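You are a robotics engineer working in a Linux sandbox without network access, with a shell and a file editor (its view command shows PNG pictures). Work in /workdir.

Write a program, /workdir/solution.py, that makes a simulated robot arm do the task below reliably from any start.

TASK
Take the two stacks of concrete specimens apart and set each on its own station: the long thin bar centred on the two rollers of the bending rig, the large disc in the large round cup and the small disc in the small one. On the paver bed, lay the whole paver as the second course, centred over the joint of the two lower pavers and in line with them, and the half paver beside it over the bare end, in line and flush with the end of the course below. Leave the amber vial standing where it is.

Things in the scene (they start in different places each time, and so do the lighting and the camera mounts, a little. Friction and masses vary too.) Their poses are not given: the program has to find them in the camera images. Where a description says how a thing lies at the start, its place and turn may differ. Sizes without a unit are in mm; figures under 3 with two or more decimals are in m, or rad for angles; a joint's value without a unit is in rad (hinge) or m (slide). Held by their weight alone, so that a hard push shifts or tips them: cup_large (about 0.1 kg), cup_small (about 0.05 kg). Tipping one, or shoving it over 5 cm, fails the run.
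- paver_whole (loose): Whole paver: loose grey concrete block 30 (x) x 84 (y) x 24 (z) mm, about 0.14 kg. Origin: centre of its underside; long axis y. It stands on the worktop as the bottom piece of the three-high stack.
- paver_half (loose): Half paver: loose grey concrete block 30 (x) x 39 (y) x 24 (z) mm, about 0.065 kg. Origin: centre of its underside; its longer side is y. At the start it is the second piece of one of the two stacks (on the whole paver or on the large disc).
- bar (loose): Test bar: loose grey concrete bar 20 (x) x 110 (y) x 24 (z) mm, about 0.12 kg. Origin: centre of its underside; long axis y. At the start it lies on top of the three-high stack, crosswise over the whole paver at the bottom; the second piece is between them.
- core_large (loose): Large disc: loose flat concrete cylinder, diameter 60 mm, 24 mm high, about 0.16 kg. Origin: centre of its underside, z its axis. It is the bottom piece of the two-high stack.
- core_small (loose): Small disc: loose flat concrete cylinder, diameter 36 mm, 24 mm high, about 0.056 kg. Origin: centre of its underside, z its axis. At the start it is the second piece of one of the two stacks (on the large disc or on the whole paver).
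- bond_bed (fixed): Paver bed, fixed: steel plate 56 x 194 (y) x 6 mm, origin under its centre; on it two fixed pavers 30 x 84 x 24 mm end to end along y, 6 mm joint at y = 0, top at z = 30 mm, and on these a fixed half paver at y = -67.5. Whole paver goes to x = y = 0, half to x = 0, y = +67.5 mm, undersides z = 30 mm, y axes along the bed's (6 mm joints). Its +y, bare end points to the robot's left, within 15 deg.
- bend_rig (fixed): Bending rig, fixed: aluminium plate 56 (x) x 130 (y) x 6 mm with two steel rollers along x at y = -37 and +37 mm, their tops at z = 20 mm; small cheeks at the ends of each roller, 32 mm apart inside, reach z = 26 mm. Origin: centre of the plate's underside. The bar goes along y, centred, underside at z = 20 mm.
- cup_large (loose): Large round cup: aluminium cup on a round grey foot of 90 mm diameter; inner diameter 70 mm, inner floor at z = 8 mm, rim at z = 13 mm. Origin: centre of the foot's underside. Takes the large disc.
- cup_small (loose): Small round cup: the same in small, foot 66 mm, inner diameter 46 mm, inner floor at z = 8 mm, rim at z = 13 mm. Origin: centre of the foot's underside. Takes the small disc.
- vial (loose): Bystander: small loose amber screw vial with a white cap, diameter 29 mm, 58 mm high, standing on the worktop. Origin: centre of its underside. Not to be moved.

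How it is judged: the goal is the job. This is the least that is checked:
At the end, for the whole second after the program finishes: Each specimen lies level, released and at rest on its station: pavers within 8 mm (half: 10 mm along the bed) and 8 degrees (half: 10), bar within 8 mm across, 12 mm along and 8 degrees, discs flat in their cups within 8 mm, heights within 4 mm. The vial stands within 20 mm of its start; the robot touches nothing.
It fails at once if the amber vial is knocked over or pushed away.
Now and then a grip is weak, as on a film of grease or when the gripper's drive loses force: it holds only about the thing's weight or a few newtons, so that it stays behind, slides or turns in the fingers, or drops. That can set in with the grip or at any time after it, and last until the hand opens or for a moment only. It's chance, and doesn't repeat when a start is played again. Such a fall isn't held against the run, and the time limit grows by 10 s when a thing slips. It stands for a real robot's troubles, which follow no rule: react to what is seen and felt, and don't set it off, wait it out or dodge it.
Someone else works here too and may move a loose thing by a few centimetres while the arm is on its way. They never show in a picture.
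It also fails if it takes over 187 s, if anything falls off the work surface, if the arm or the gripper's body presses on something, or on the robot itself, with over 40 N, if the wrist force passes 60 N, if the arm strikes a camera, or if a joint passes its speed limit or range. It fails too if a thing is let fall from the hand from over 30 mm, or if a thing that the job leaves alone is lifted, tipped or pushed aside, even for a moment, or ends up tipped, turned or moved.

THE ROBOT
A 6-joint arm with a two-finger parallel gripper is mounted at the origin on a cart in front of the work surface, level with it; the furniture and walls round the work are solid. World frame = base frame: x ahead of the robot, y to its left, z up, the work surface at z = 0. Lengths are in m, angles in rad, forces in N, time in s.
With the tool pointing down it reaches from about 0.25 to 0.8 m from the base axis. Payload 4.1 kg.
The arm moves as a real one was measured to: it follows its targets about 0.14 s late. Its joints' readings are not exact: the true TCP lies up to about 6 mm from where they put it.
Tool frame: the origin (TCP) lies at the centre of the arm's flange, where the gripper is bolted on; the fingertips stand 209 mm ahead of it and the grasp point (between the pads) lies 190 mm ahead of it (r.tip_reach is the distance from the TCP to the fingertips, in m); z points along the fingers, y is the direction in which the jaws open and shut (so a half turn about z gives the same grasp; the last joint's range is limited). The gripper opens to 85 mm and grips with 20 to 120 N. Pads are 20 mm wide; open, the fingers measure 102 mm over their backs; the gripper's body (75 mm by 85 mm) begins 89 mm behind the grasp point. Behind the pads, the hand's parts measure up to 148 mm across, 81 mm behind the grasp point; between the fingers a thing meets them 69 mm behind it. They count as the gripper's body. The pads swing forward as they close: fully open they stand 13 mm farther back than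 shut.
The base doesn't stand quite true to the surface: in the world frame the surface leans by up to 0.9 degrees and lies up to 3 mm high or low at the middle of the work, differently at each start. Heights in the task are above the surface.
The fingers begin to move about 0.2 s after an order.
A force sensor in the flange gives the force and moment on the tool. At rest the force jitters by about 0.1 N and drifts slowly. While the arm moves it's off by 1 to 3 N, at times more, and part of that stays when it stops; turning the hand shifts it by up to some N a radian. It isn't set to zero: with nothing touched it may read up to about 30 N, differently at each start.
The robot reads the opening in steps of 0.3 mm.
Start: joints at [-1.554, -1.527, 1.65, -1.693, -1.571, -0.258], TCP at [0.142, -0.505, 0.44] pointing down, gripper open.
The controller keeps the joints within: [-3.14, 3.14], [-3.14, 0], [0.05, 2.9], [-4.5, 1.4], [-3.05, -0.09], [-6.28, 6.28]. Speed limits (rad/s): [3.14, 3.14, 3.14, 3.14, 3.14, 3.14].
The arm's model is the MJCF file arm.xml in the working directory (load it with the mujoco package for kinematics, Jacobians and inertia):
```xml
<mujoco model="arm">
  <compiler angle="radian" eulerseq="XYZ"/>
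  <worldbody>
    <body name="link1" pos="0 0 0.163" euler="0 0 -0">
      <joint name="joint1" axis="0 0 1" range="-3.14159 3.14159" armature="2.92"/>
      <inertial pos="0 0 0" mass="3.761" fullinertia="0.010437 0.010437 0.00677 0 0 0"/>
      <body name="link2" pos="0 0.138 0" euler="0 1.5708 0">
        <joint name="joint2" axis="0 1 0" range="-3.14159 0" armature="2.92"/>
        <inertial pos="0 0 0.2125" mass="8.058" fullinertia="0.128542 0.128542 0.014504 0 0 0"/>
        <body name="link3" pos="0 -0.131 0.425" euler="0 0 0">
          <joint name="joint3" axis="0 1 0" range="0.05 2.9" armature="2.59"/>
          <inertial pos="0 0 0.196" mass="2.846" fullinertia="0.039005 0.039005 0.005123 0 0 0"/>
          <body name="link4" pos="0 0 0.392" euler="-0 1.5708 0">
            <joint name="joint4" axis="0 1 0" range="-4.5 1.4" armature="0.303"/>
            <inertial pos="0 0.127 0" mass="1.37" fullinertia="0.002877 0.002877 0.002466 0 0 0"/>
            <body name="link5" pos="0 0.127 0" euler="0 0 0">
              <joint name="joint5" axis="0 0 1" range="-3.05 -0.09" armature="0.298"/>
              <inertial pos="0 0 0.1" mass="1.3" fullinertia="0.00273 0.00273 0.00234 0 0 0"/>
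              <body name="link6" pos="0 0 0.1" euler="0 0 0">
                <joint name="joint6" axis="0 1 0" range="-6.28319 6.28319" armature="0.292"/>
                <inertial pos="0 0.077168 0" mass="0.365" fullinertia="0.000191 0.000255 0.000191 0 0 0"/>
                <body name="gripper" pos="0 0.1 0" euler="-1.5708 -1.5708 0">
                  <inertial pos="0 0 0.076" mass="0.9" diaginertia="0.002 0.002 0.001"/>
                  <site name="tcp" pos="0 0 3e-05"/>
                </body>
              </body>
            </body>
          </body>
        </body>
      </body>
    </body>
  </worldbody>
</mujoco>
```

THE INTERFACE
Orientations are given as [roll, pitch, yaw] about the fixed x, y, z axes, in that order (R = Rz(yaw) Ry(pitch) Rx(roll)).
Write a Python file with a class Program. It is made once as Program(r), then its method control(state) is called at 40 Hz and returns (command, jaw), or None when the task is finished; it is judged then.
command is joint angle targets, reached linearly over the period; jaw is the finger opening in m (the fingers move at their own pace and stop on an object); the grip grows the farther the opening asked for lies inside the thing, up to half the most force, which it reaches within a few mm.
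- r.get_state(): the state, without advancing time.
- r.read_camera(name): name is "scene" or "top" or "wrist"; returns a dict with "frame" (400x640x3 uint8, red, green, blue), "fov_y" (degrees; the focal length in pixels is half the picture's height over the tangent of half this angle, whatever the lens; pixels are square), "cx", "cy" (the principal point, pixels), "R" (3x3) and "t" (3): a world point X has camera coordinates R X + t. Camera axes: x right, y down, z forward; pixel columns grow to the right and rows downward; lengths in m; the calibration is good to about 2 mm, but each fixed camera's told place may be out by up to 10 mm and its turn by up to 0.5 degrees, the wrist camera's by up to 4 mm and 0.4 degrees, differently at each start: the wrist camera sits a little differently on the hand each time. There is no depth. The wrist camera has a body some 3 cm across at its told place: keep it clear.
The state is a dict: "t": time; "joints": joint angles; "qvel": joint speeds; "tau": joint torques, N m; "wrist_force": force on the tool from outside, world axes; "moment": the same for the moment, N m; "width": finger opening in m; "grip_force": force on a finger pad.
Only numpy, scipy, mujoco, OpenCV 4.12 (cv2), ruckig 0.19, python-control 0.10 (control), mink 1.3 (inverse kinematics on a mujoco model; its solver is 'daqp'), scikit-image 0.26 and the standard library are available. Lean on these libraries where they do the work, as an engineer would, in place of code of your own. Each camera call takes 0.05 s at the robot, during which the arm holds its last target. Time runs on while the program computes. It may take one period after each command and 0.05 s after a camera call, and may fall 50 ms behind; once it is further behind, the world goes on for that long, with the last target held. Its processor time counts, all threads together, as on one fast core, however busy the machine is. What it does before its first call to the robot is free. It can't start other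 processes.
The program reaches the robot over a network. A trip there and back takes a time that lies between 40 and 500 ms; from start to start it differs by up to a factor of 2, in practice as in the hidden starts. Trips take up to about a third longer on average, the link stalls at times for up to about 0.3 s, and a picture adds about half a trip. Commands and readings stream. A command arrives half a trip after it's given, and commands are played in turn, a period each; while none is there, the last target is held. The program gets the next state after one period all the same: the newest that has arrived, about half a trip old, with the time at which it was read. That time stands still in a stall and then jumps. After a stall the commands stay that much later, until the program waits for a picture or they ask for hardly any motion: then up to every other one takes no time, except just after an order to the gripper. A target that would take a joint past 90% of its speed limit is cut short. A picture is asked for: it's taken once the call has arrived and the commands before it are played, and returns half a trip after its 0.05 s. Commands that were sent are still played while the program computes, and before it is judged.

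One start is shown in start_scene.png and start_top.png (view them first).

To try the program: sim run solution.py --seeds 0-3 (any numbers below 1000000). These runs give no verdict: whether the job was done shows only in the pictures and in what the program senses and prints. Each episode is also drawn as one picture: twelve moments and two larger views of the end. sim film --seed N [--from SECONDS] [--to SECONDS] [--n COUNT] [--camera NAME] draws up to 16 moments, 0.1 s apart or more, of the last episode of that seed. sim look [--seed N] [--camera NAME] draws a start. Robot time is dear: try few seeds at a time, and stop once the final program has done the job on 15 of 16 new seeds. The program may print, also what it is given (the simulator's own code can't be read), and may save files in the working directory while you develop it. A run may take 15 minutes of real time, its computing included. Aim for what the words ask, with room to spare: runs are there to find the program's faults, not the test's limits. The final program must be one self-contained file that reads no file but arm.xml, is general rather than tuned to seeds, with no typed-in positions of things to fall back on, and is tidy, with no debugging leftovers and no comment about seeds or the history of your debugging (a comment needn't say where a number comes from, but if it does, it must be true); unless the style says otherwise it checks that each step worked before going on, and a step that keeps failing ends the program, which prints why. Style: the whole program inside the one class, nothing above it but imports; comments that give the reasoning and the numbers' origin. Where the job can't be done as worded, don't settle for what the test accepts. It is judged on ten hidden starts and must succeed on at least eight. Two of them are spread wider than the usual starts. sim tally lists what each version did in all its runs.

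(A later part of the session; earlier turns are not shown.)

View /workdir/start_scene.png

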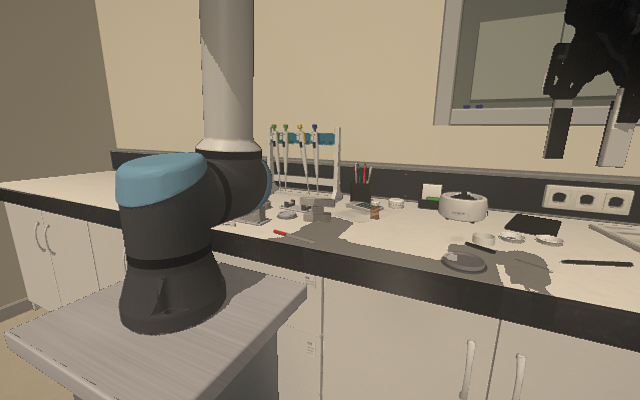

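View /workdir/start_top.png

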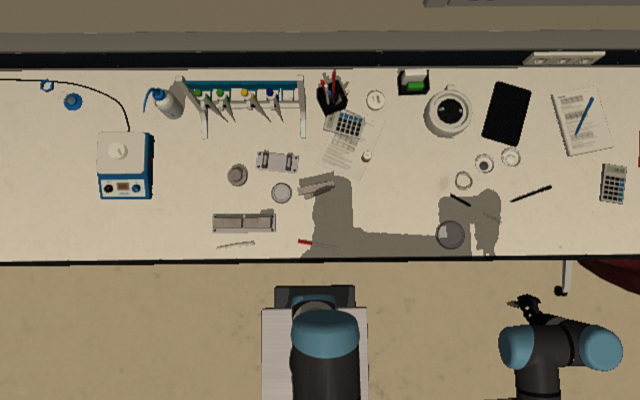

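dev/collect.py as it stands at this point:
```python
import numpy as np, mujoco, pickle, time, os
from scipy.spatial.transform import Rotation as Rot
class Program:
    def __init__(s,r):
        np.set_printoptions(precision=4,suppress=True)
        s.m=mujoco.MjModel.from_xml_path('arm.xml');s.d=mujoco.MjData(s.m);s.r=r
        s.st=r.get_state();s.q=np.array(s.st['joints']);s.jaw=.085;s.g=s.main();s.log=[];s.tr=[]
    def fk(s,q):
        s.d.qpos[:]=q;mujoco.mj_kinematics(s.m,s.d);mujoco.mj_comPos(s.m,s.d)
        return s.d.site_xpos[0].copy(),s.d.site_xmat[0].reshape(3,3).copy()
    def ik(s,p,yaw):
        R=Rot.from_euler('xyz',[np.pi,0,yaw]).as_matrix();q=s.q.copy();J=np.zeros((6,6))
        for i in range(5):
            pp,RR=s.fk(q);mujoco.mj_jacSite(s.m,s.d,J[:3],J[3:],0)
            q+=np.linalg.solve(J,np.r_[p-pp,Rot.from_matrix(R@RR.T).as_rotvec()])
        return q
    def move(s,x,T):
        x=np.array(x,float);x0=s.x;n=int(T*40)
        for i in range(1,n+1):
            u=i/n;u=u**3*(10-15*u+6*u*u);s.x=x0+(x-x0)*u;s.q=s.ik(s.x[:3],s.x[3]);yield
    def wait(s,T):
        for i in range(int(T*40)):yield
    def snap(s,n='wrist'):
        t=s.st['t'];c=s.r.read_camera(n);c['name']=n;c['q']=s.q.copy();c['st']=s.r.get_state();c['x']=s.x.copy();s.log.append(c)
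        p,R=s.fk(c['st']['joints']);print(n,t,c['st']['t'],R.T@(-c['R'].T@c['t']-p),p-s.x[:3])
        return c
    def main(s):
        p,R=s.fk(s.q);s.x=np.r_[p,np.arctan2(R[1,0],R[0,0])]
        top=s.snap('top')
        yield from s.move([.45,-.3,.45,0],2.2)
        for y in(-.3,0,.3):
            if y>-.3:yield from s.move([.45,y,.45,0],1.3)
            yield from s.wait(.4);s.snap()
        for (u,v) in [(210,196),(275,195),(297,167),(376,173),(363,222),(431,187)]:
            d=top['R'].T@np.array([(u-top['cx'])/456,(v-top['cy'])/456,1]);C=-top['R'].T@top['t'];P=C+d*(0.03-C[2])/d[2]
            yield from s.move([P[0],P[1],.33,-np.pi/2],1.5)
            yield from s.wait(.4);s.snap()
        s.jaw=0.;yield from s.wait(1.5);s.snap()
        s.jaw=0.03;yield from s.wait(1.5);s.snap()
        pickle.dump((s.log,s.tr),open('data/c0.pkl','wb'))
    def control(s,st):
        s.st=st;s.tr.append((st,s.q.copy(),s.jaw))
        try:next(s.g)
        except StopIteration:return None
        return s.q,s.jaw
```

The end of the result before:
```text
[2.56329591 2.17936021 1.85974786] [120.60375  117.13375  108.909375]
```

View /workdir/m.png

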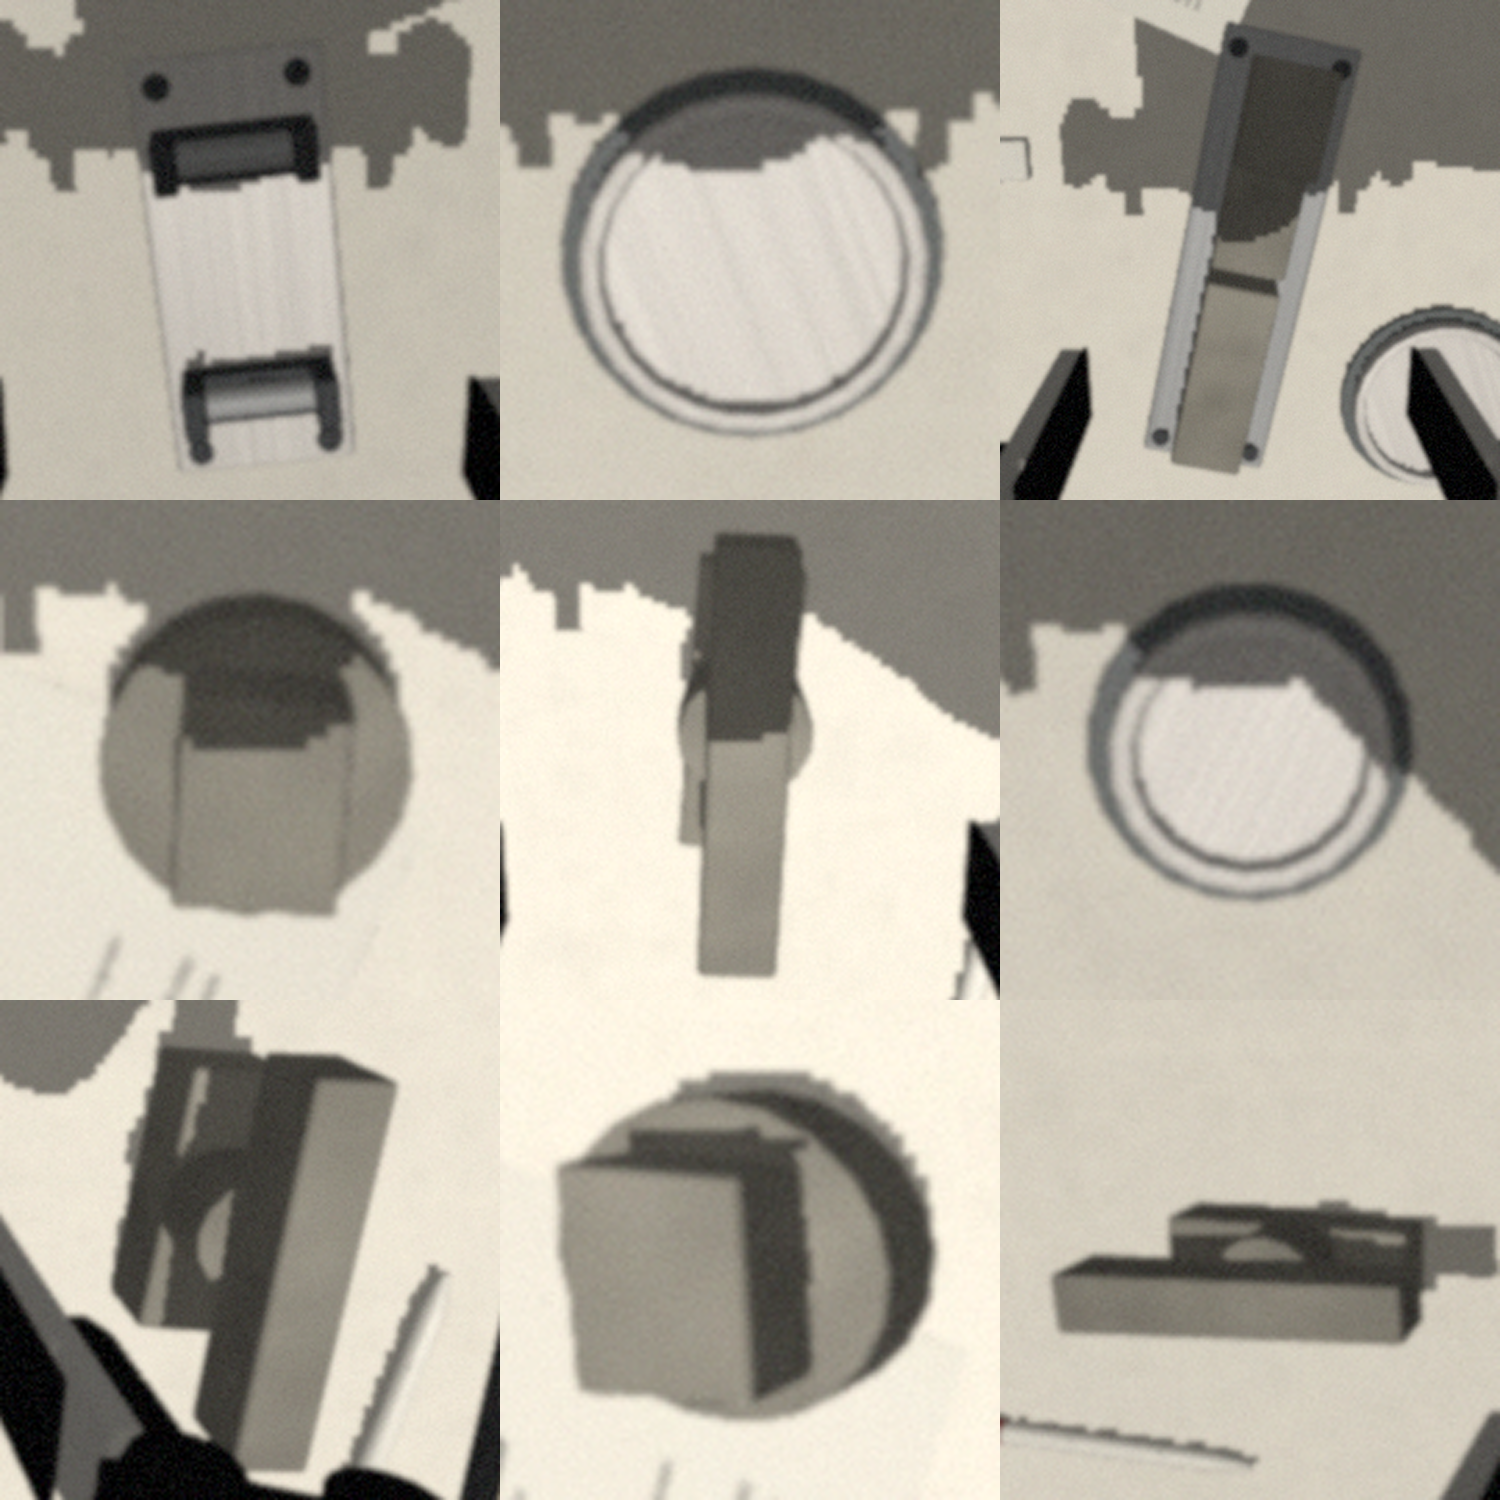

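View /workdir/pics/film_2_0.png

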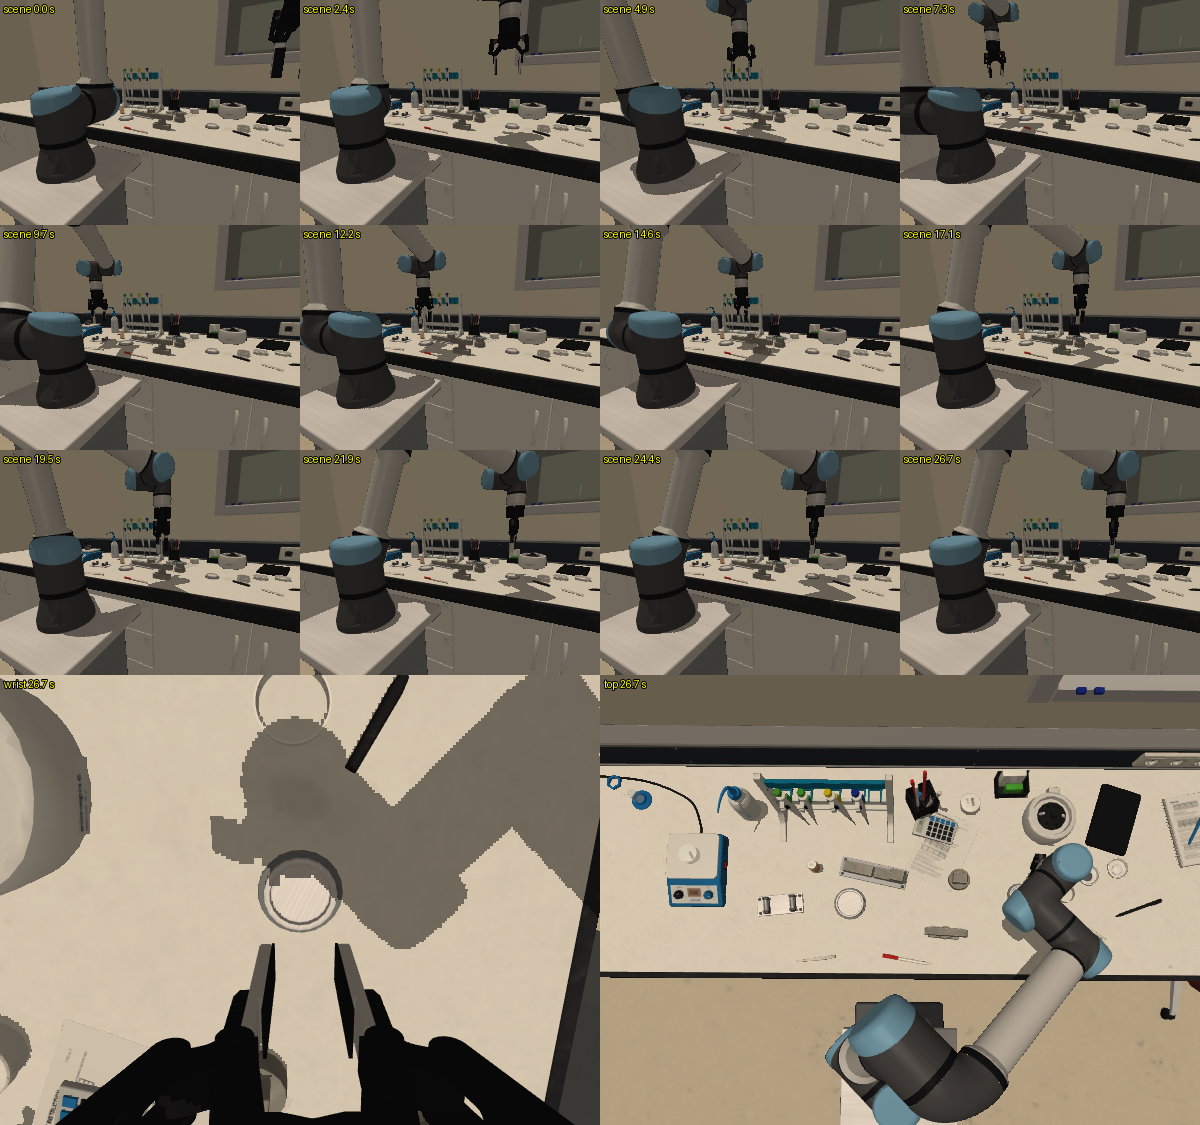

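```bash
cd /workdir; python - <<'E'
import re
s=open('dev/collect.py').read()
a=s.index("        top=s.snap('top')");b=s.index("    def control")
s=s[:a]+'''        yield from s.move([.53,-.3,.52,0],2.2)
        for y in(-.3,-.1,.1,.3):
            if y>-.3:yield from s.move([.53,y,.52,0],1.0)
            yield from s.wait(.4);c=s.snap()
        n='data/s_%.4f.pkl'%c['cx'];print(n,c['fov_y'],c['cx'],c['cy'])
        pickle.dump((s.log,s.tr),open(n,'wb'))
'''+s[b:]
s=s.replace(";print(n,t,c",";len(s.log)==1 and print(n,t,c")
open('dev/collect2.py','w').write(s)
E
time sim run dev/collect2.py --seeds 0-9 | tee dev/c2.log | grep -v -e peaks -e printed -e drawn; python -c "import mujoco;print(mujoco.__version__);print(mujoco.mj_multiRay.__doc__)"
```

```text
seed 0: ran (9.76 s)
    wrist 2.4833 2.9 [ 0.0852 -0.0022  0.019 ] [-0.  0.  0.]
    data/s_319.3251.pkl 56.466684481950075 319.32506127108036 205.6205093936511
seed 1: ran (10.35 s)
    wrist 2.4333 3.0083 [ 0.0852 -0.0022  0.019 ] [ 0.  0. -0.]
    data/s_319.3251.pkl 56.466684481950075 319.32506127108036 205.6205093936511
seed 2: ran (10.14 s)
    wrist 2.45 2.9667 [ 0.0852 -0.0022  0.019 ] [-0. -0.  0.]
    data/s_319.3251.pkl 56.466684481950075 319.32506127108036 205.6205093936511
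seed 3: ran (9.72 s)
    wrist 2.4917 2.8917 [ 0.0852 -0.0022  0.019 ] [-0.  0. -0.]
    data/s_319.3251.pkl 56.466684481950075 319.32506127108036 205.6205093936511
seed 4: ran (9.92 s)
    wrist 2.4667 2.925 [ 0.0852 -0.0022  0.019 ] [-0.  0.  0.]
    data/s_319.3251.pkl 56.466684481950075 319.32506127108036 205.6205093936511
seed 5: ran (10.27 s)
    wrist 2.45 2.9833 [ 0.0852 -0.0022  0.019 ] [ 0. -0. -0.]
    data/s_319.3251.pkl 56.466684481950075 319.32506127108036 205.6205093936511
seed 6: ran (9.72 s)
    wrist 2.4917 2.9 [ 0.0852 -0.0022  0.019 ] [0. 0. 0.]
    data/s_319.3251.pkl 56.466684481950075 319.32506127108036 205.6205093936511
seed 7: ran (10.17 s)
    wrist 2.4583 2.975 [ 0.0852 -0.0022  0.019 ] [-0. -0. -0.]
    data/s_319.3251.pkl 56.466684481950075 319.32506127108036 205.6205093936511
seed 8: ran (9.6 s)
    wrist 2.4833 2.9 [ 0.0852 -0.0022  0.019 ] [ 0. -0. -0.]
    data/s_319.3251.pkl 56.466684481950075 319.32506127108036 205.6205093936511
seed 9: ran (10.45 s)
    wrist 2.425 2.9917 [ 0.0852 -0.0022  0.019 ] [-0. -0.  0.]
    data/s_319.3251.pkl 56.466684481950075 319.32506127108036 205.6205093936511
10 run
3.10.0
mj_multiRay(m: mujoco._structs.MjModel, d: mujoco._structs.MjData, pnt: typing.Annotated[numpy.typing.NDArray[numpy.float64], "[3, 1]"], vec: typing.Annotated[numpy.typing.NDArray[numpy.float64], "[m, 1]"], geomgroup: typing.Annotated[numpy.typing.NDArray[numpy.uint8], "[6, 1]"] | None, flg_static: bool, bodyexclude: typing.SupportsInt | typing.SupportsIndex, geomid: typing.Annotated[numpy.typing.NDArray[numpy.int32], "[m, 1]", "flags.writeable"], dist: typing.Annotated[numpy.typing.NDArray[numpy.float64], "[m, 1]", "flags.writeable"], normal: typing.Annotated[numpy.typing.NDArray[numpy.float64], "[m, 1]", "flags.writeable"] | None, nray: typing.SupportsInt | typing.SupportsIndex, cutoff: typing.SupportsFloat | typing.SupportsIndex) -> None

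Intersect multiple rays emanating from a single point, compute normals if given. Similar semantics to mj_ray, but vec, normal and dist are arrays. Geoms further than cutoff are ignored.


real	0m37.138s
user	0m0.031s
sys	0m0.004s
```

```bash
cd /workdir; rm data/s_*; sed -i "s/n='data\/s_%.4f.pkl'%c\['cx'\]/n='data\/s_%d.pkl'%int(c['frame'].sum())/" dev/collect2.py; sim run dev/collect2.py --seeds 0-9 > dev/c2.log; python - <<'E'
import re,os,pickle,cv2,numpy as np
t=open('dev/c2.log').read()
for s,f in re.findall(r'seed (\d+): ran.*?(data/s_\d+.pkl)',t,re.S): os.rename(f,f'data/survey{s}.pkl')
rows=[]
for s in range(10):
    L,_=pickle.load(open(f'data/survey{s}.pkl','rb'))
    rows.append(np.hstack([cv2.resize(np.clip(c['frame'][:,:,::-1]*1.4,0,255).astype('u1'),None,fx=.75,fy=.75,interpolation=cv2.INTER_AREA) for c in L[::-1]]))
cv2.imwrite('m.png',np.vstack(rows[:5]));cv2.imwrite('m2.png',np.vstack(rows[5:]))
E
```

View /workdir/m.png

View /workdir/m2.png

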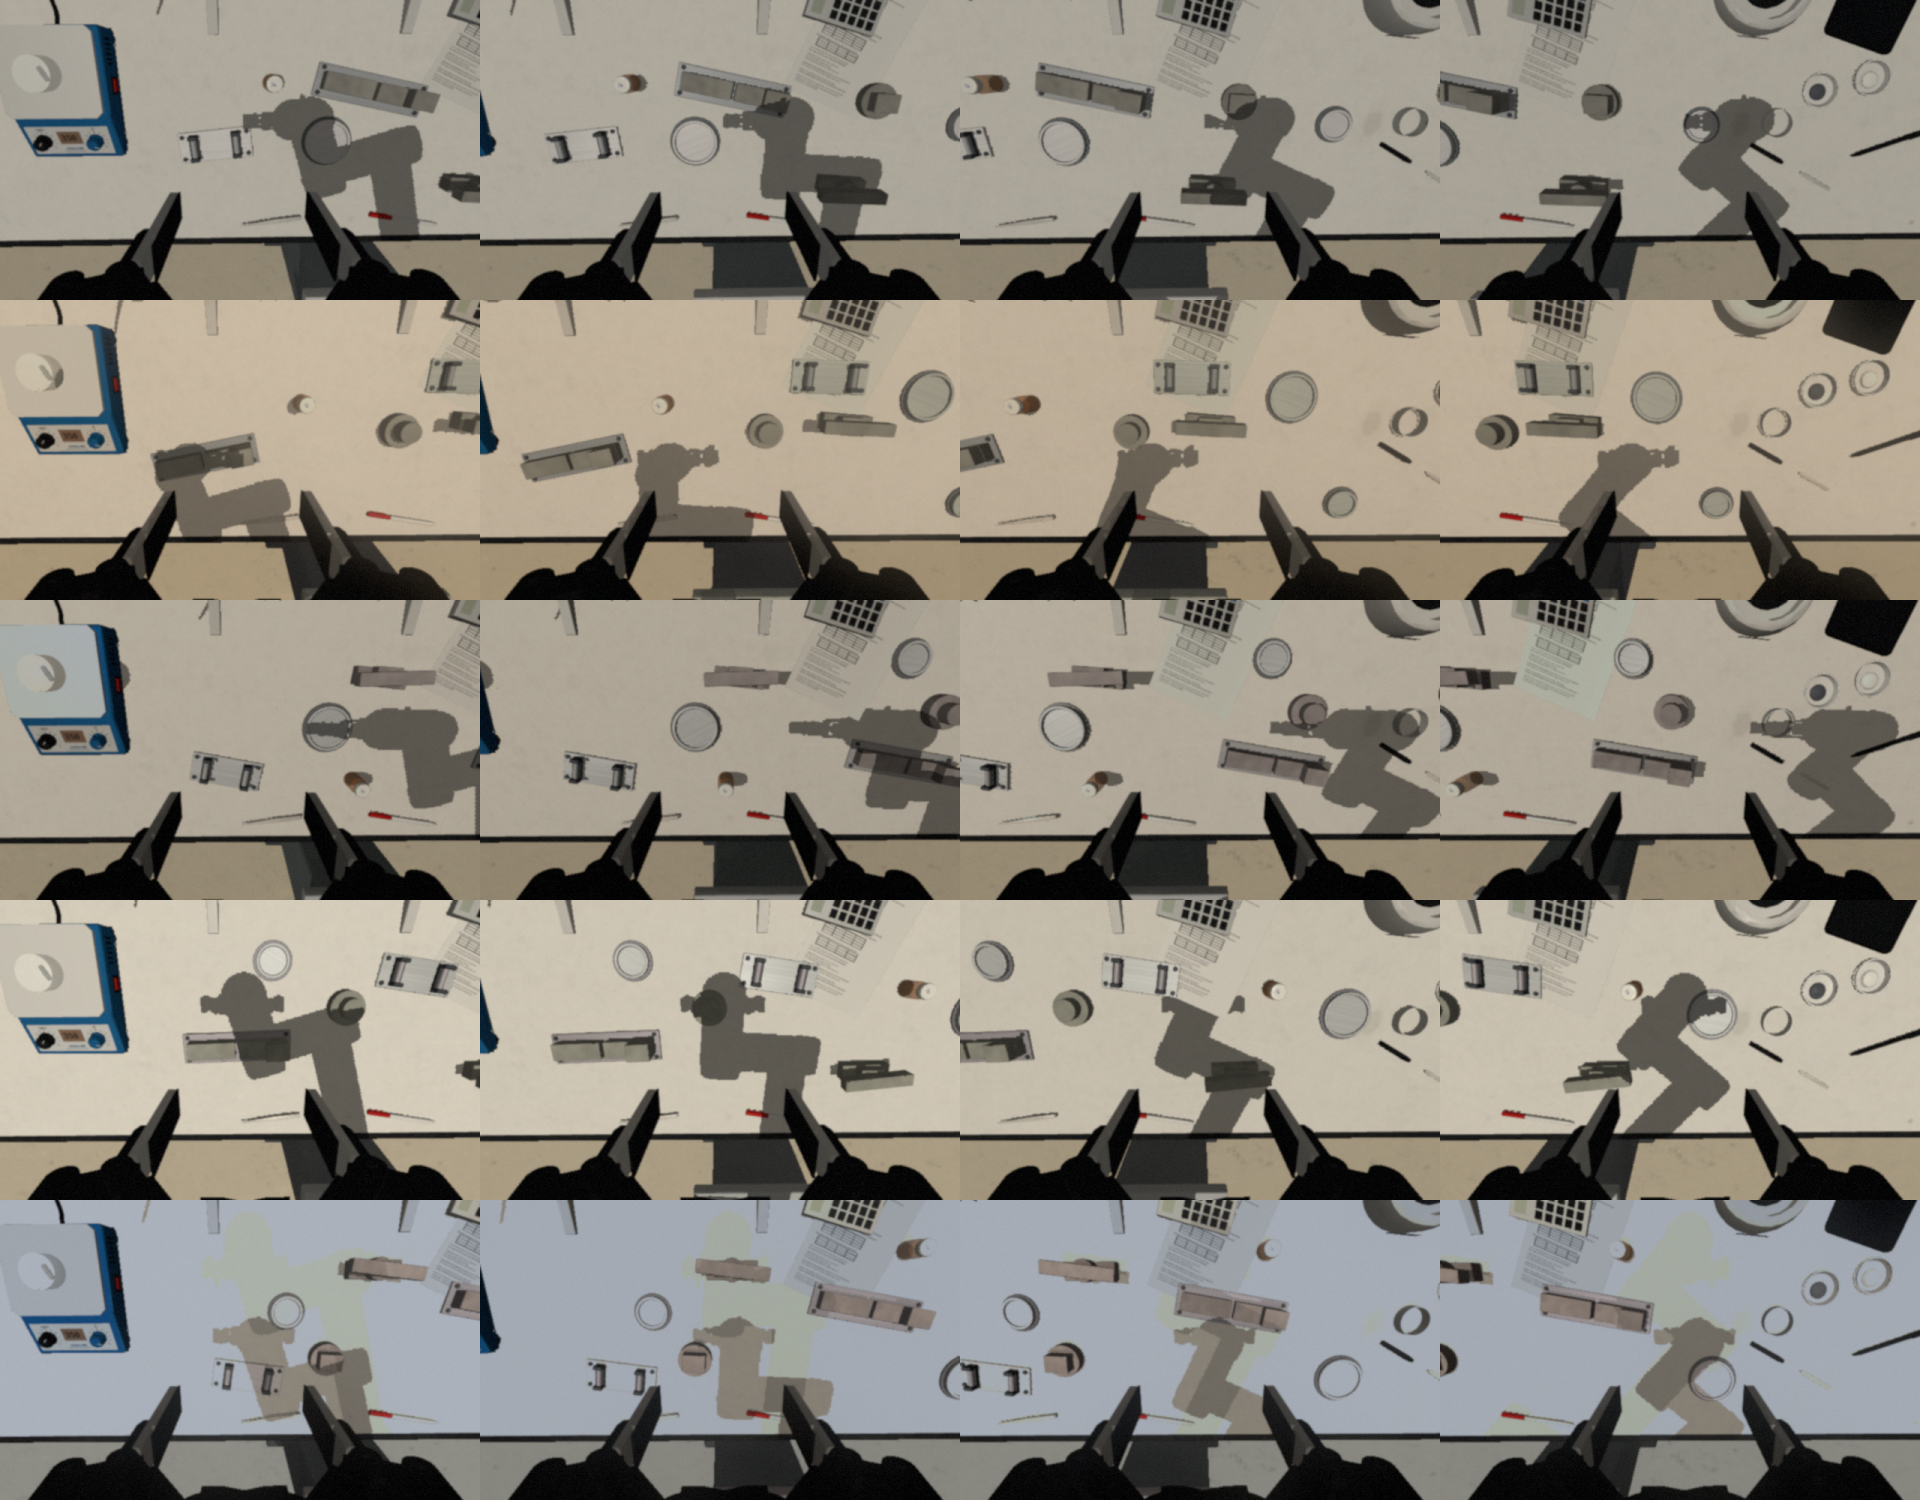

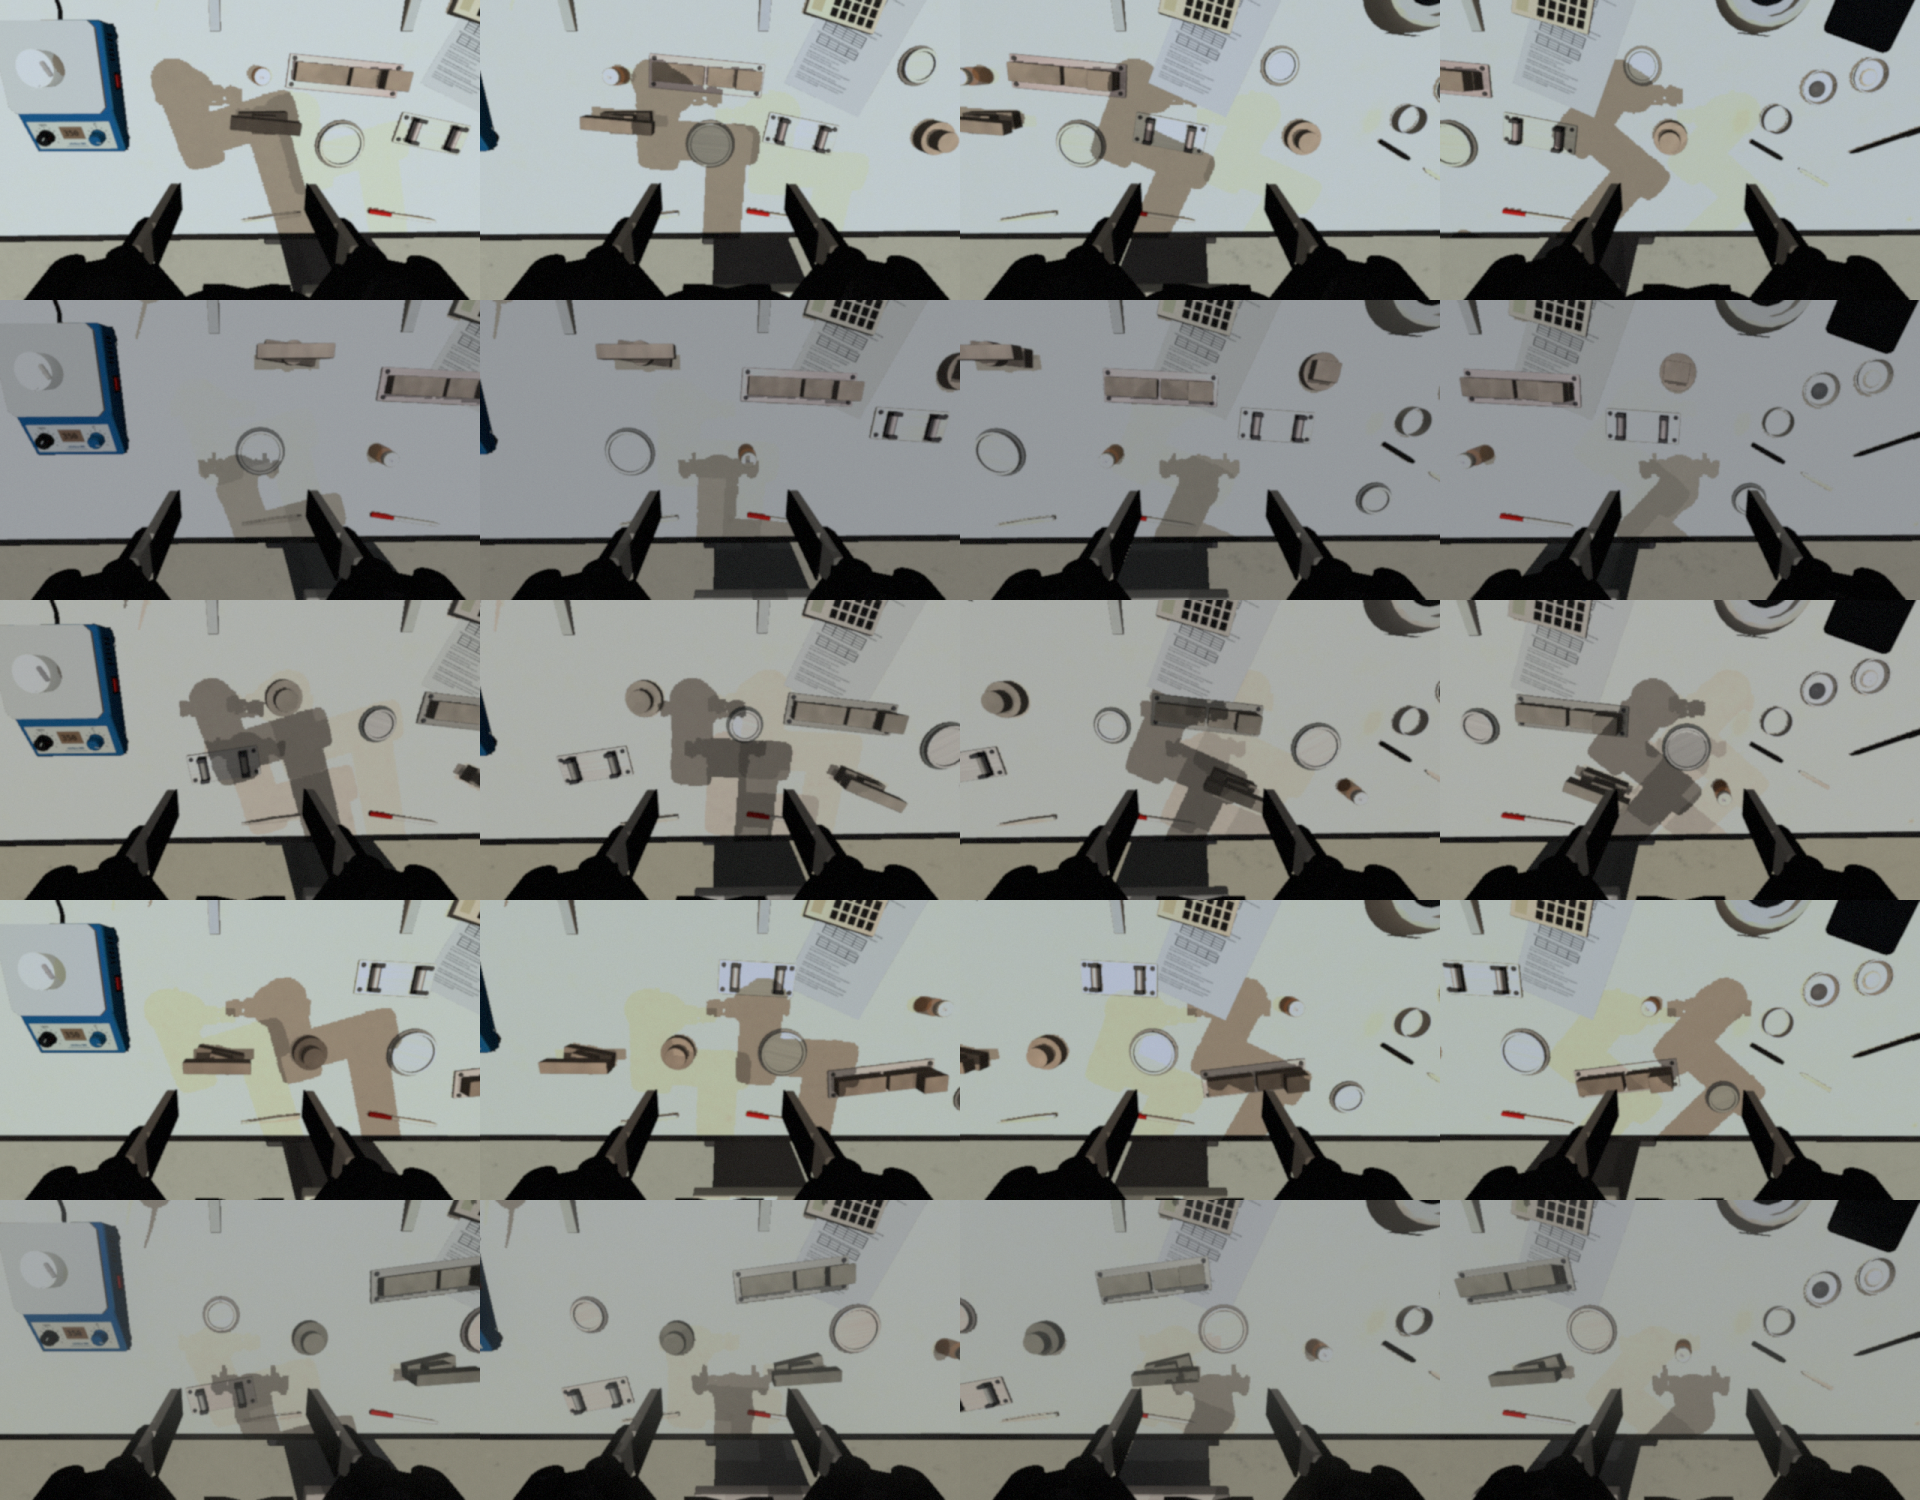

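```bash
cd /workdir; cat > dev/dist.py <<'E'
import pickle,cv2,numpy as np
from scipy.ndimage import map_coordinates,gaussian_filter
from scipy.optimize import least_squares
L,_=pickle.load(open('data/c0.pkl','rb'))
f=200/np.tan(np.radians(L[1]['fov_y']/2));c=np.array([L[1]['cx'],L[1]['cy']])
def edge(g,a,b,w=7):
    a,b=np.array(a,float),np.array(b,float);n=np.array([a[1]-b[1],b[0]-a[0]]);n/=np.linalg.norm(n);P=[]
    for u in np.linspace(0,1,200):
        s=np.arange(-w,w,.1);p=a+(b-a)*u+s[:,None]*n;v=map_coordinates(g,p.T[::-1],order=3,mode='nearest',prefilter=False);d=np.abs(np.gradient(v))
        if max(v[0],v[-1])>70 and min(v[0],v[-1])<45:P.append(p[d.argmax()])
    return np.array(P)
def fit(P):
    def res(k):
        x=(P-c)/f;x=x*(1+k[0]*(x**2).sum(1))[:,None];x-=x.mean(0);n=np.linalg.svd(x)[2][1];return f*x@n*np.sign(n[0]+n[1])
    r=least_squares(res,[0.],loss='soft_l1',f_scale=.2);return len(P),r.x,np.std(res([0])),np.std(r.fun)
for i,a,b in[(4,(591,5),(532,355)),(5,(582,5),(524,355)),(8,(485,5),(453,290))]:
    print(fit(edge(gaussian_filter(L[i]['frame'].mean(2),.7),a,b,6)))
ims=[]
for s in range(10):
    S,_=pickle.load(open(f'data/survey{s}.pkl','rb'))
    for k in (0,3):
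        g=gaussian_filter(S[k]['frame'].mean(2),.7);P=[]
        for u in list(range(4,150,2))+list(range(500,636,2))+list(range(250,395,3)):
            col=g[300:335,u];d=np.diff(col);j=d.argmin()
            if 0<j<len(d)-1 and col[:max(1,j-3)].min()>80:P.append((u,300.5+j+.5*(d[j-1]-d[j+1])/(d[j-1]-2*d[j]+d[j+1])))
        print(s,k,fit(np.array(P)))
    ims.append(cv2.resize(np.clip(np.max([x['frame'] for x in S],0)[235:345,180:470,::-1]*2.,0,255).astype('u1'),None,fx=3,fy=3,interpolation=cv2.INTER_CUBIC))
cv2.imwrite('m.png',np.vstack([np.hstack(ims[i:i+2]) for i in range(0,8,2)]))
E
python dev/dist.py
```

View /workdir/m.png

```text
(200, array([-0.00016433]), np.float64(0.05680947957796721), np.float64(0.056751167521155076))
Traceback (most recent call last):
  File "/workdir/dev/dist.py", line 17, in <module>
    print(fit(edge(gaussian_filter(L[i]['frame'].mean(2),.7),a,b,6)))
          ~~~^^^^^^^^^^^^^^^^^^^^^^^^^^^^^^^^^^^^^^^^^^^^^^^^^^^^^^^
  File "/workdir/dev/dist.py", line 15, in fit
    r=least_squares(res,[0.],loss='soft_l1',f_scale=.2);return len(P),r.x,np.std(res([0])),np.std(r.fun)
  File "/workdir/dev/dist.py", line 14, in res
    x=(P-c)/f;x=x*(1+k[0]*(x**2).sum(1))[:,None];x-=x.mean(0);n=np.linalg.svd(x)[2][1];return f*x@n*np.sign(n[0]+n[1])
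       ~^~
ValueError: operands could not be broadcast together with shapes (0,) (2,)
```

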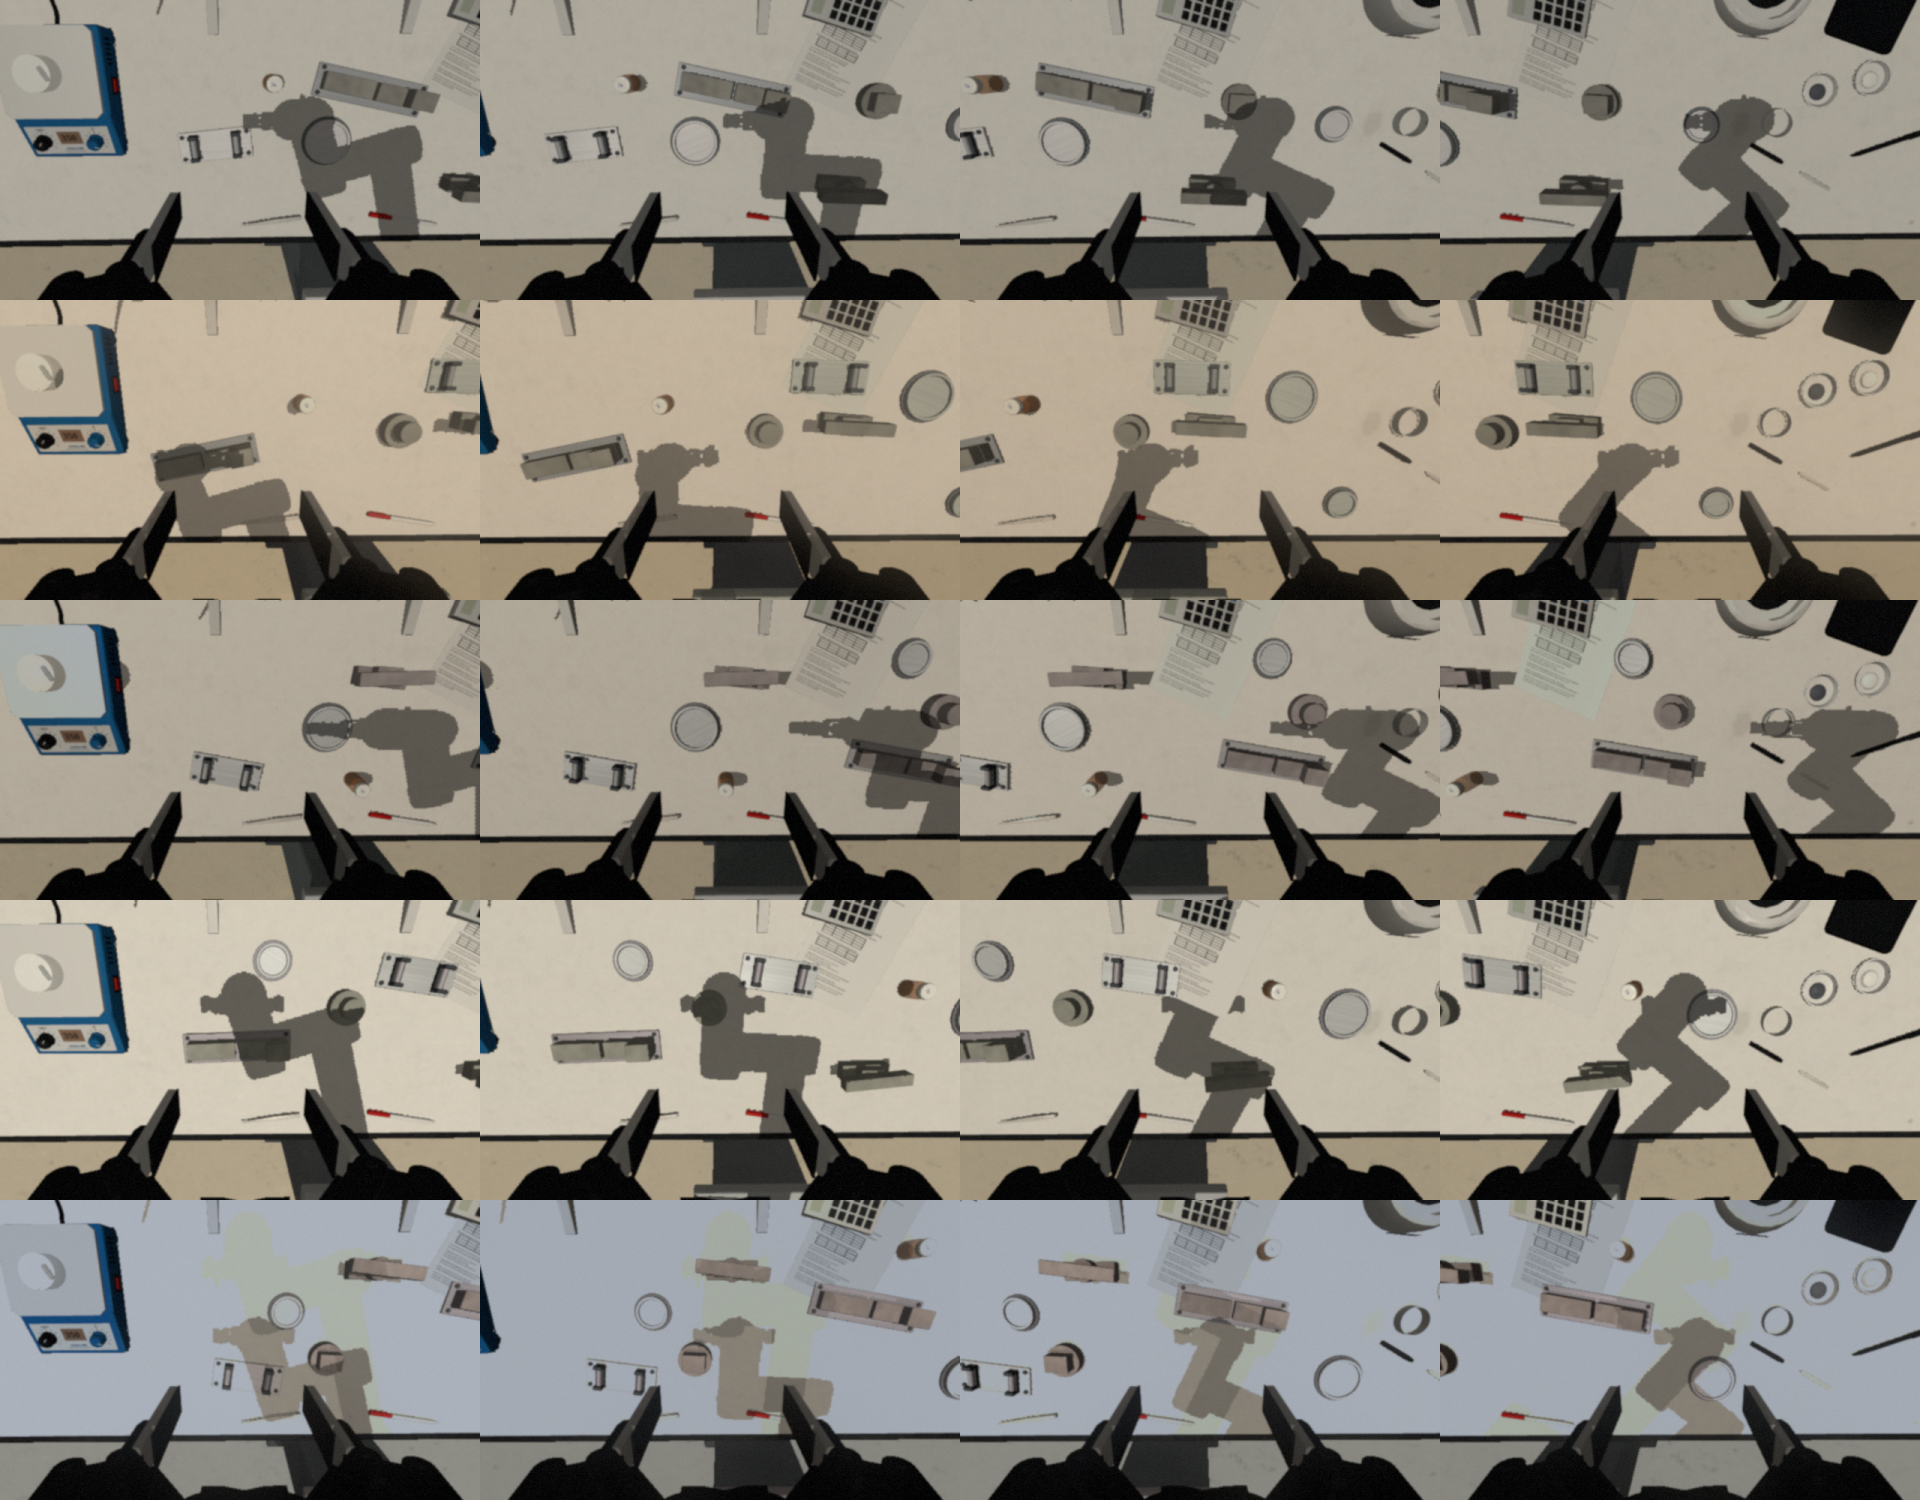

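```bash
cd /workdir; sed -i 's/,(5,(582,5),(524,355)),(8,(485,5),(453,290))//; s/for k in (0,3)/for k in (0,)/' dev/dist.py; python dev/dist.py
```

View /workdir/m.png

```text
(200, array([-0.00016433]), np.float64(0.05680947957796721), np.float64(0.056751167521155076))
0 0 (173, array([-0.00014082]), np.float64(0.1201754429984918), np.float64(0.12005603442132437))
1 0 (182, array([0.00162884]), np.float64(0.13653954357249382), np.float64(0.13385563626222266))
2 0 (140, array([-0.00021018]), np.float64(0.09413983517079602), np.float64(0.09402848649581551))
3 0 (169, array([0.00025744]), np.float64(0.9527538923828385), np.float64(0.9537397899446797))
4 0 (190, array([-0.00313513]), np.float64(0.13147043682686177), np.float64(0.10955994105708623))
5 0 (190, array([0.00028047]), np.float64(0.12789819763605634), np.float64(0.12742046063475634))
6 0 (180, array([-0.00042156]), np.float64(0.10814346776181064), np.float64(0.10781414071601776))
7 0 (176, array([0.00027337]), np.float64(0.10132297829228441), np.float64(0.10109831020701729))
8 0 (190, array([-0.00012278]), np.float64(0.09753581468548793), np.float64(0.09743792593076127))
9 0 (164, array([-0.0026391]), np.float64(0.09818703627176298), np.float64(0.08106315753714516))
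```

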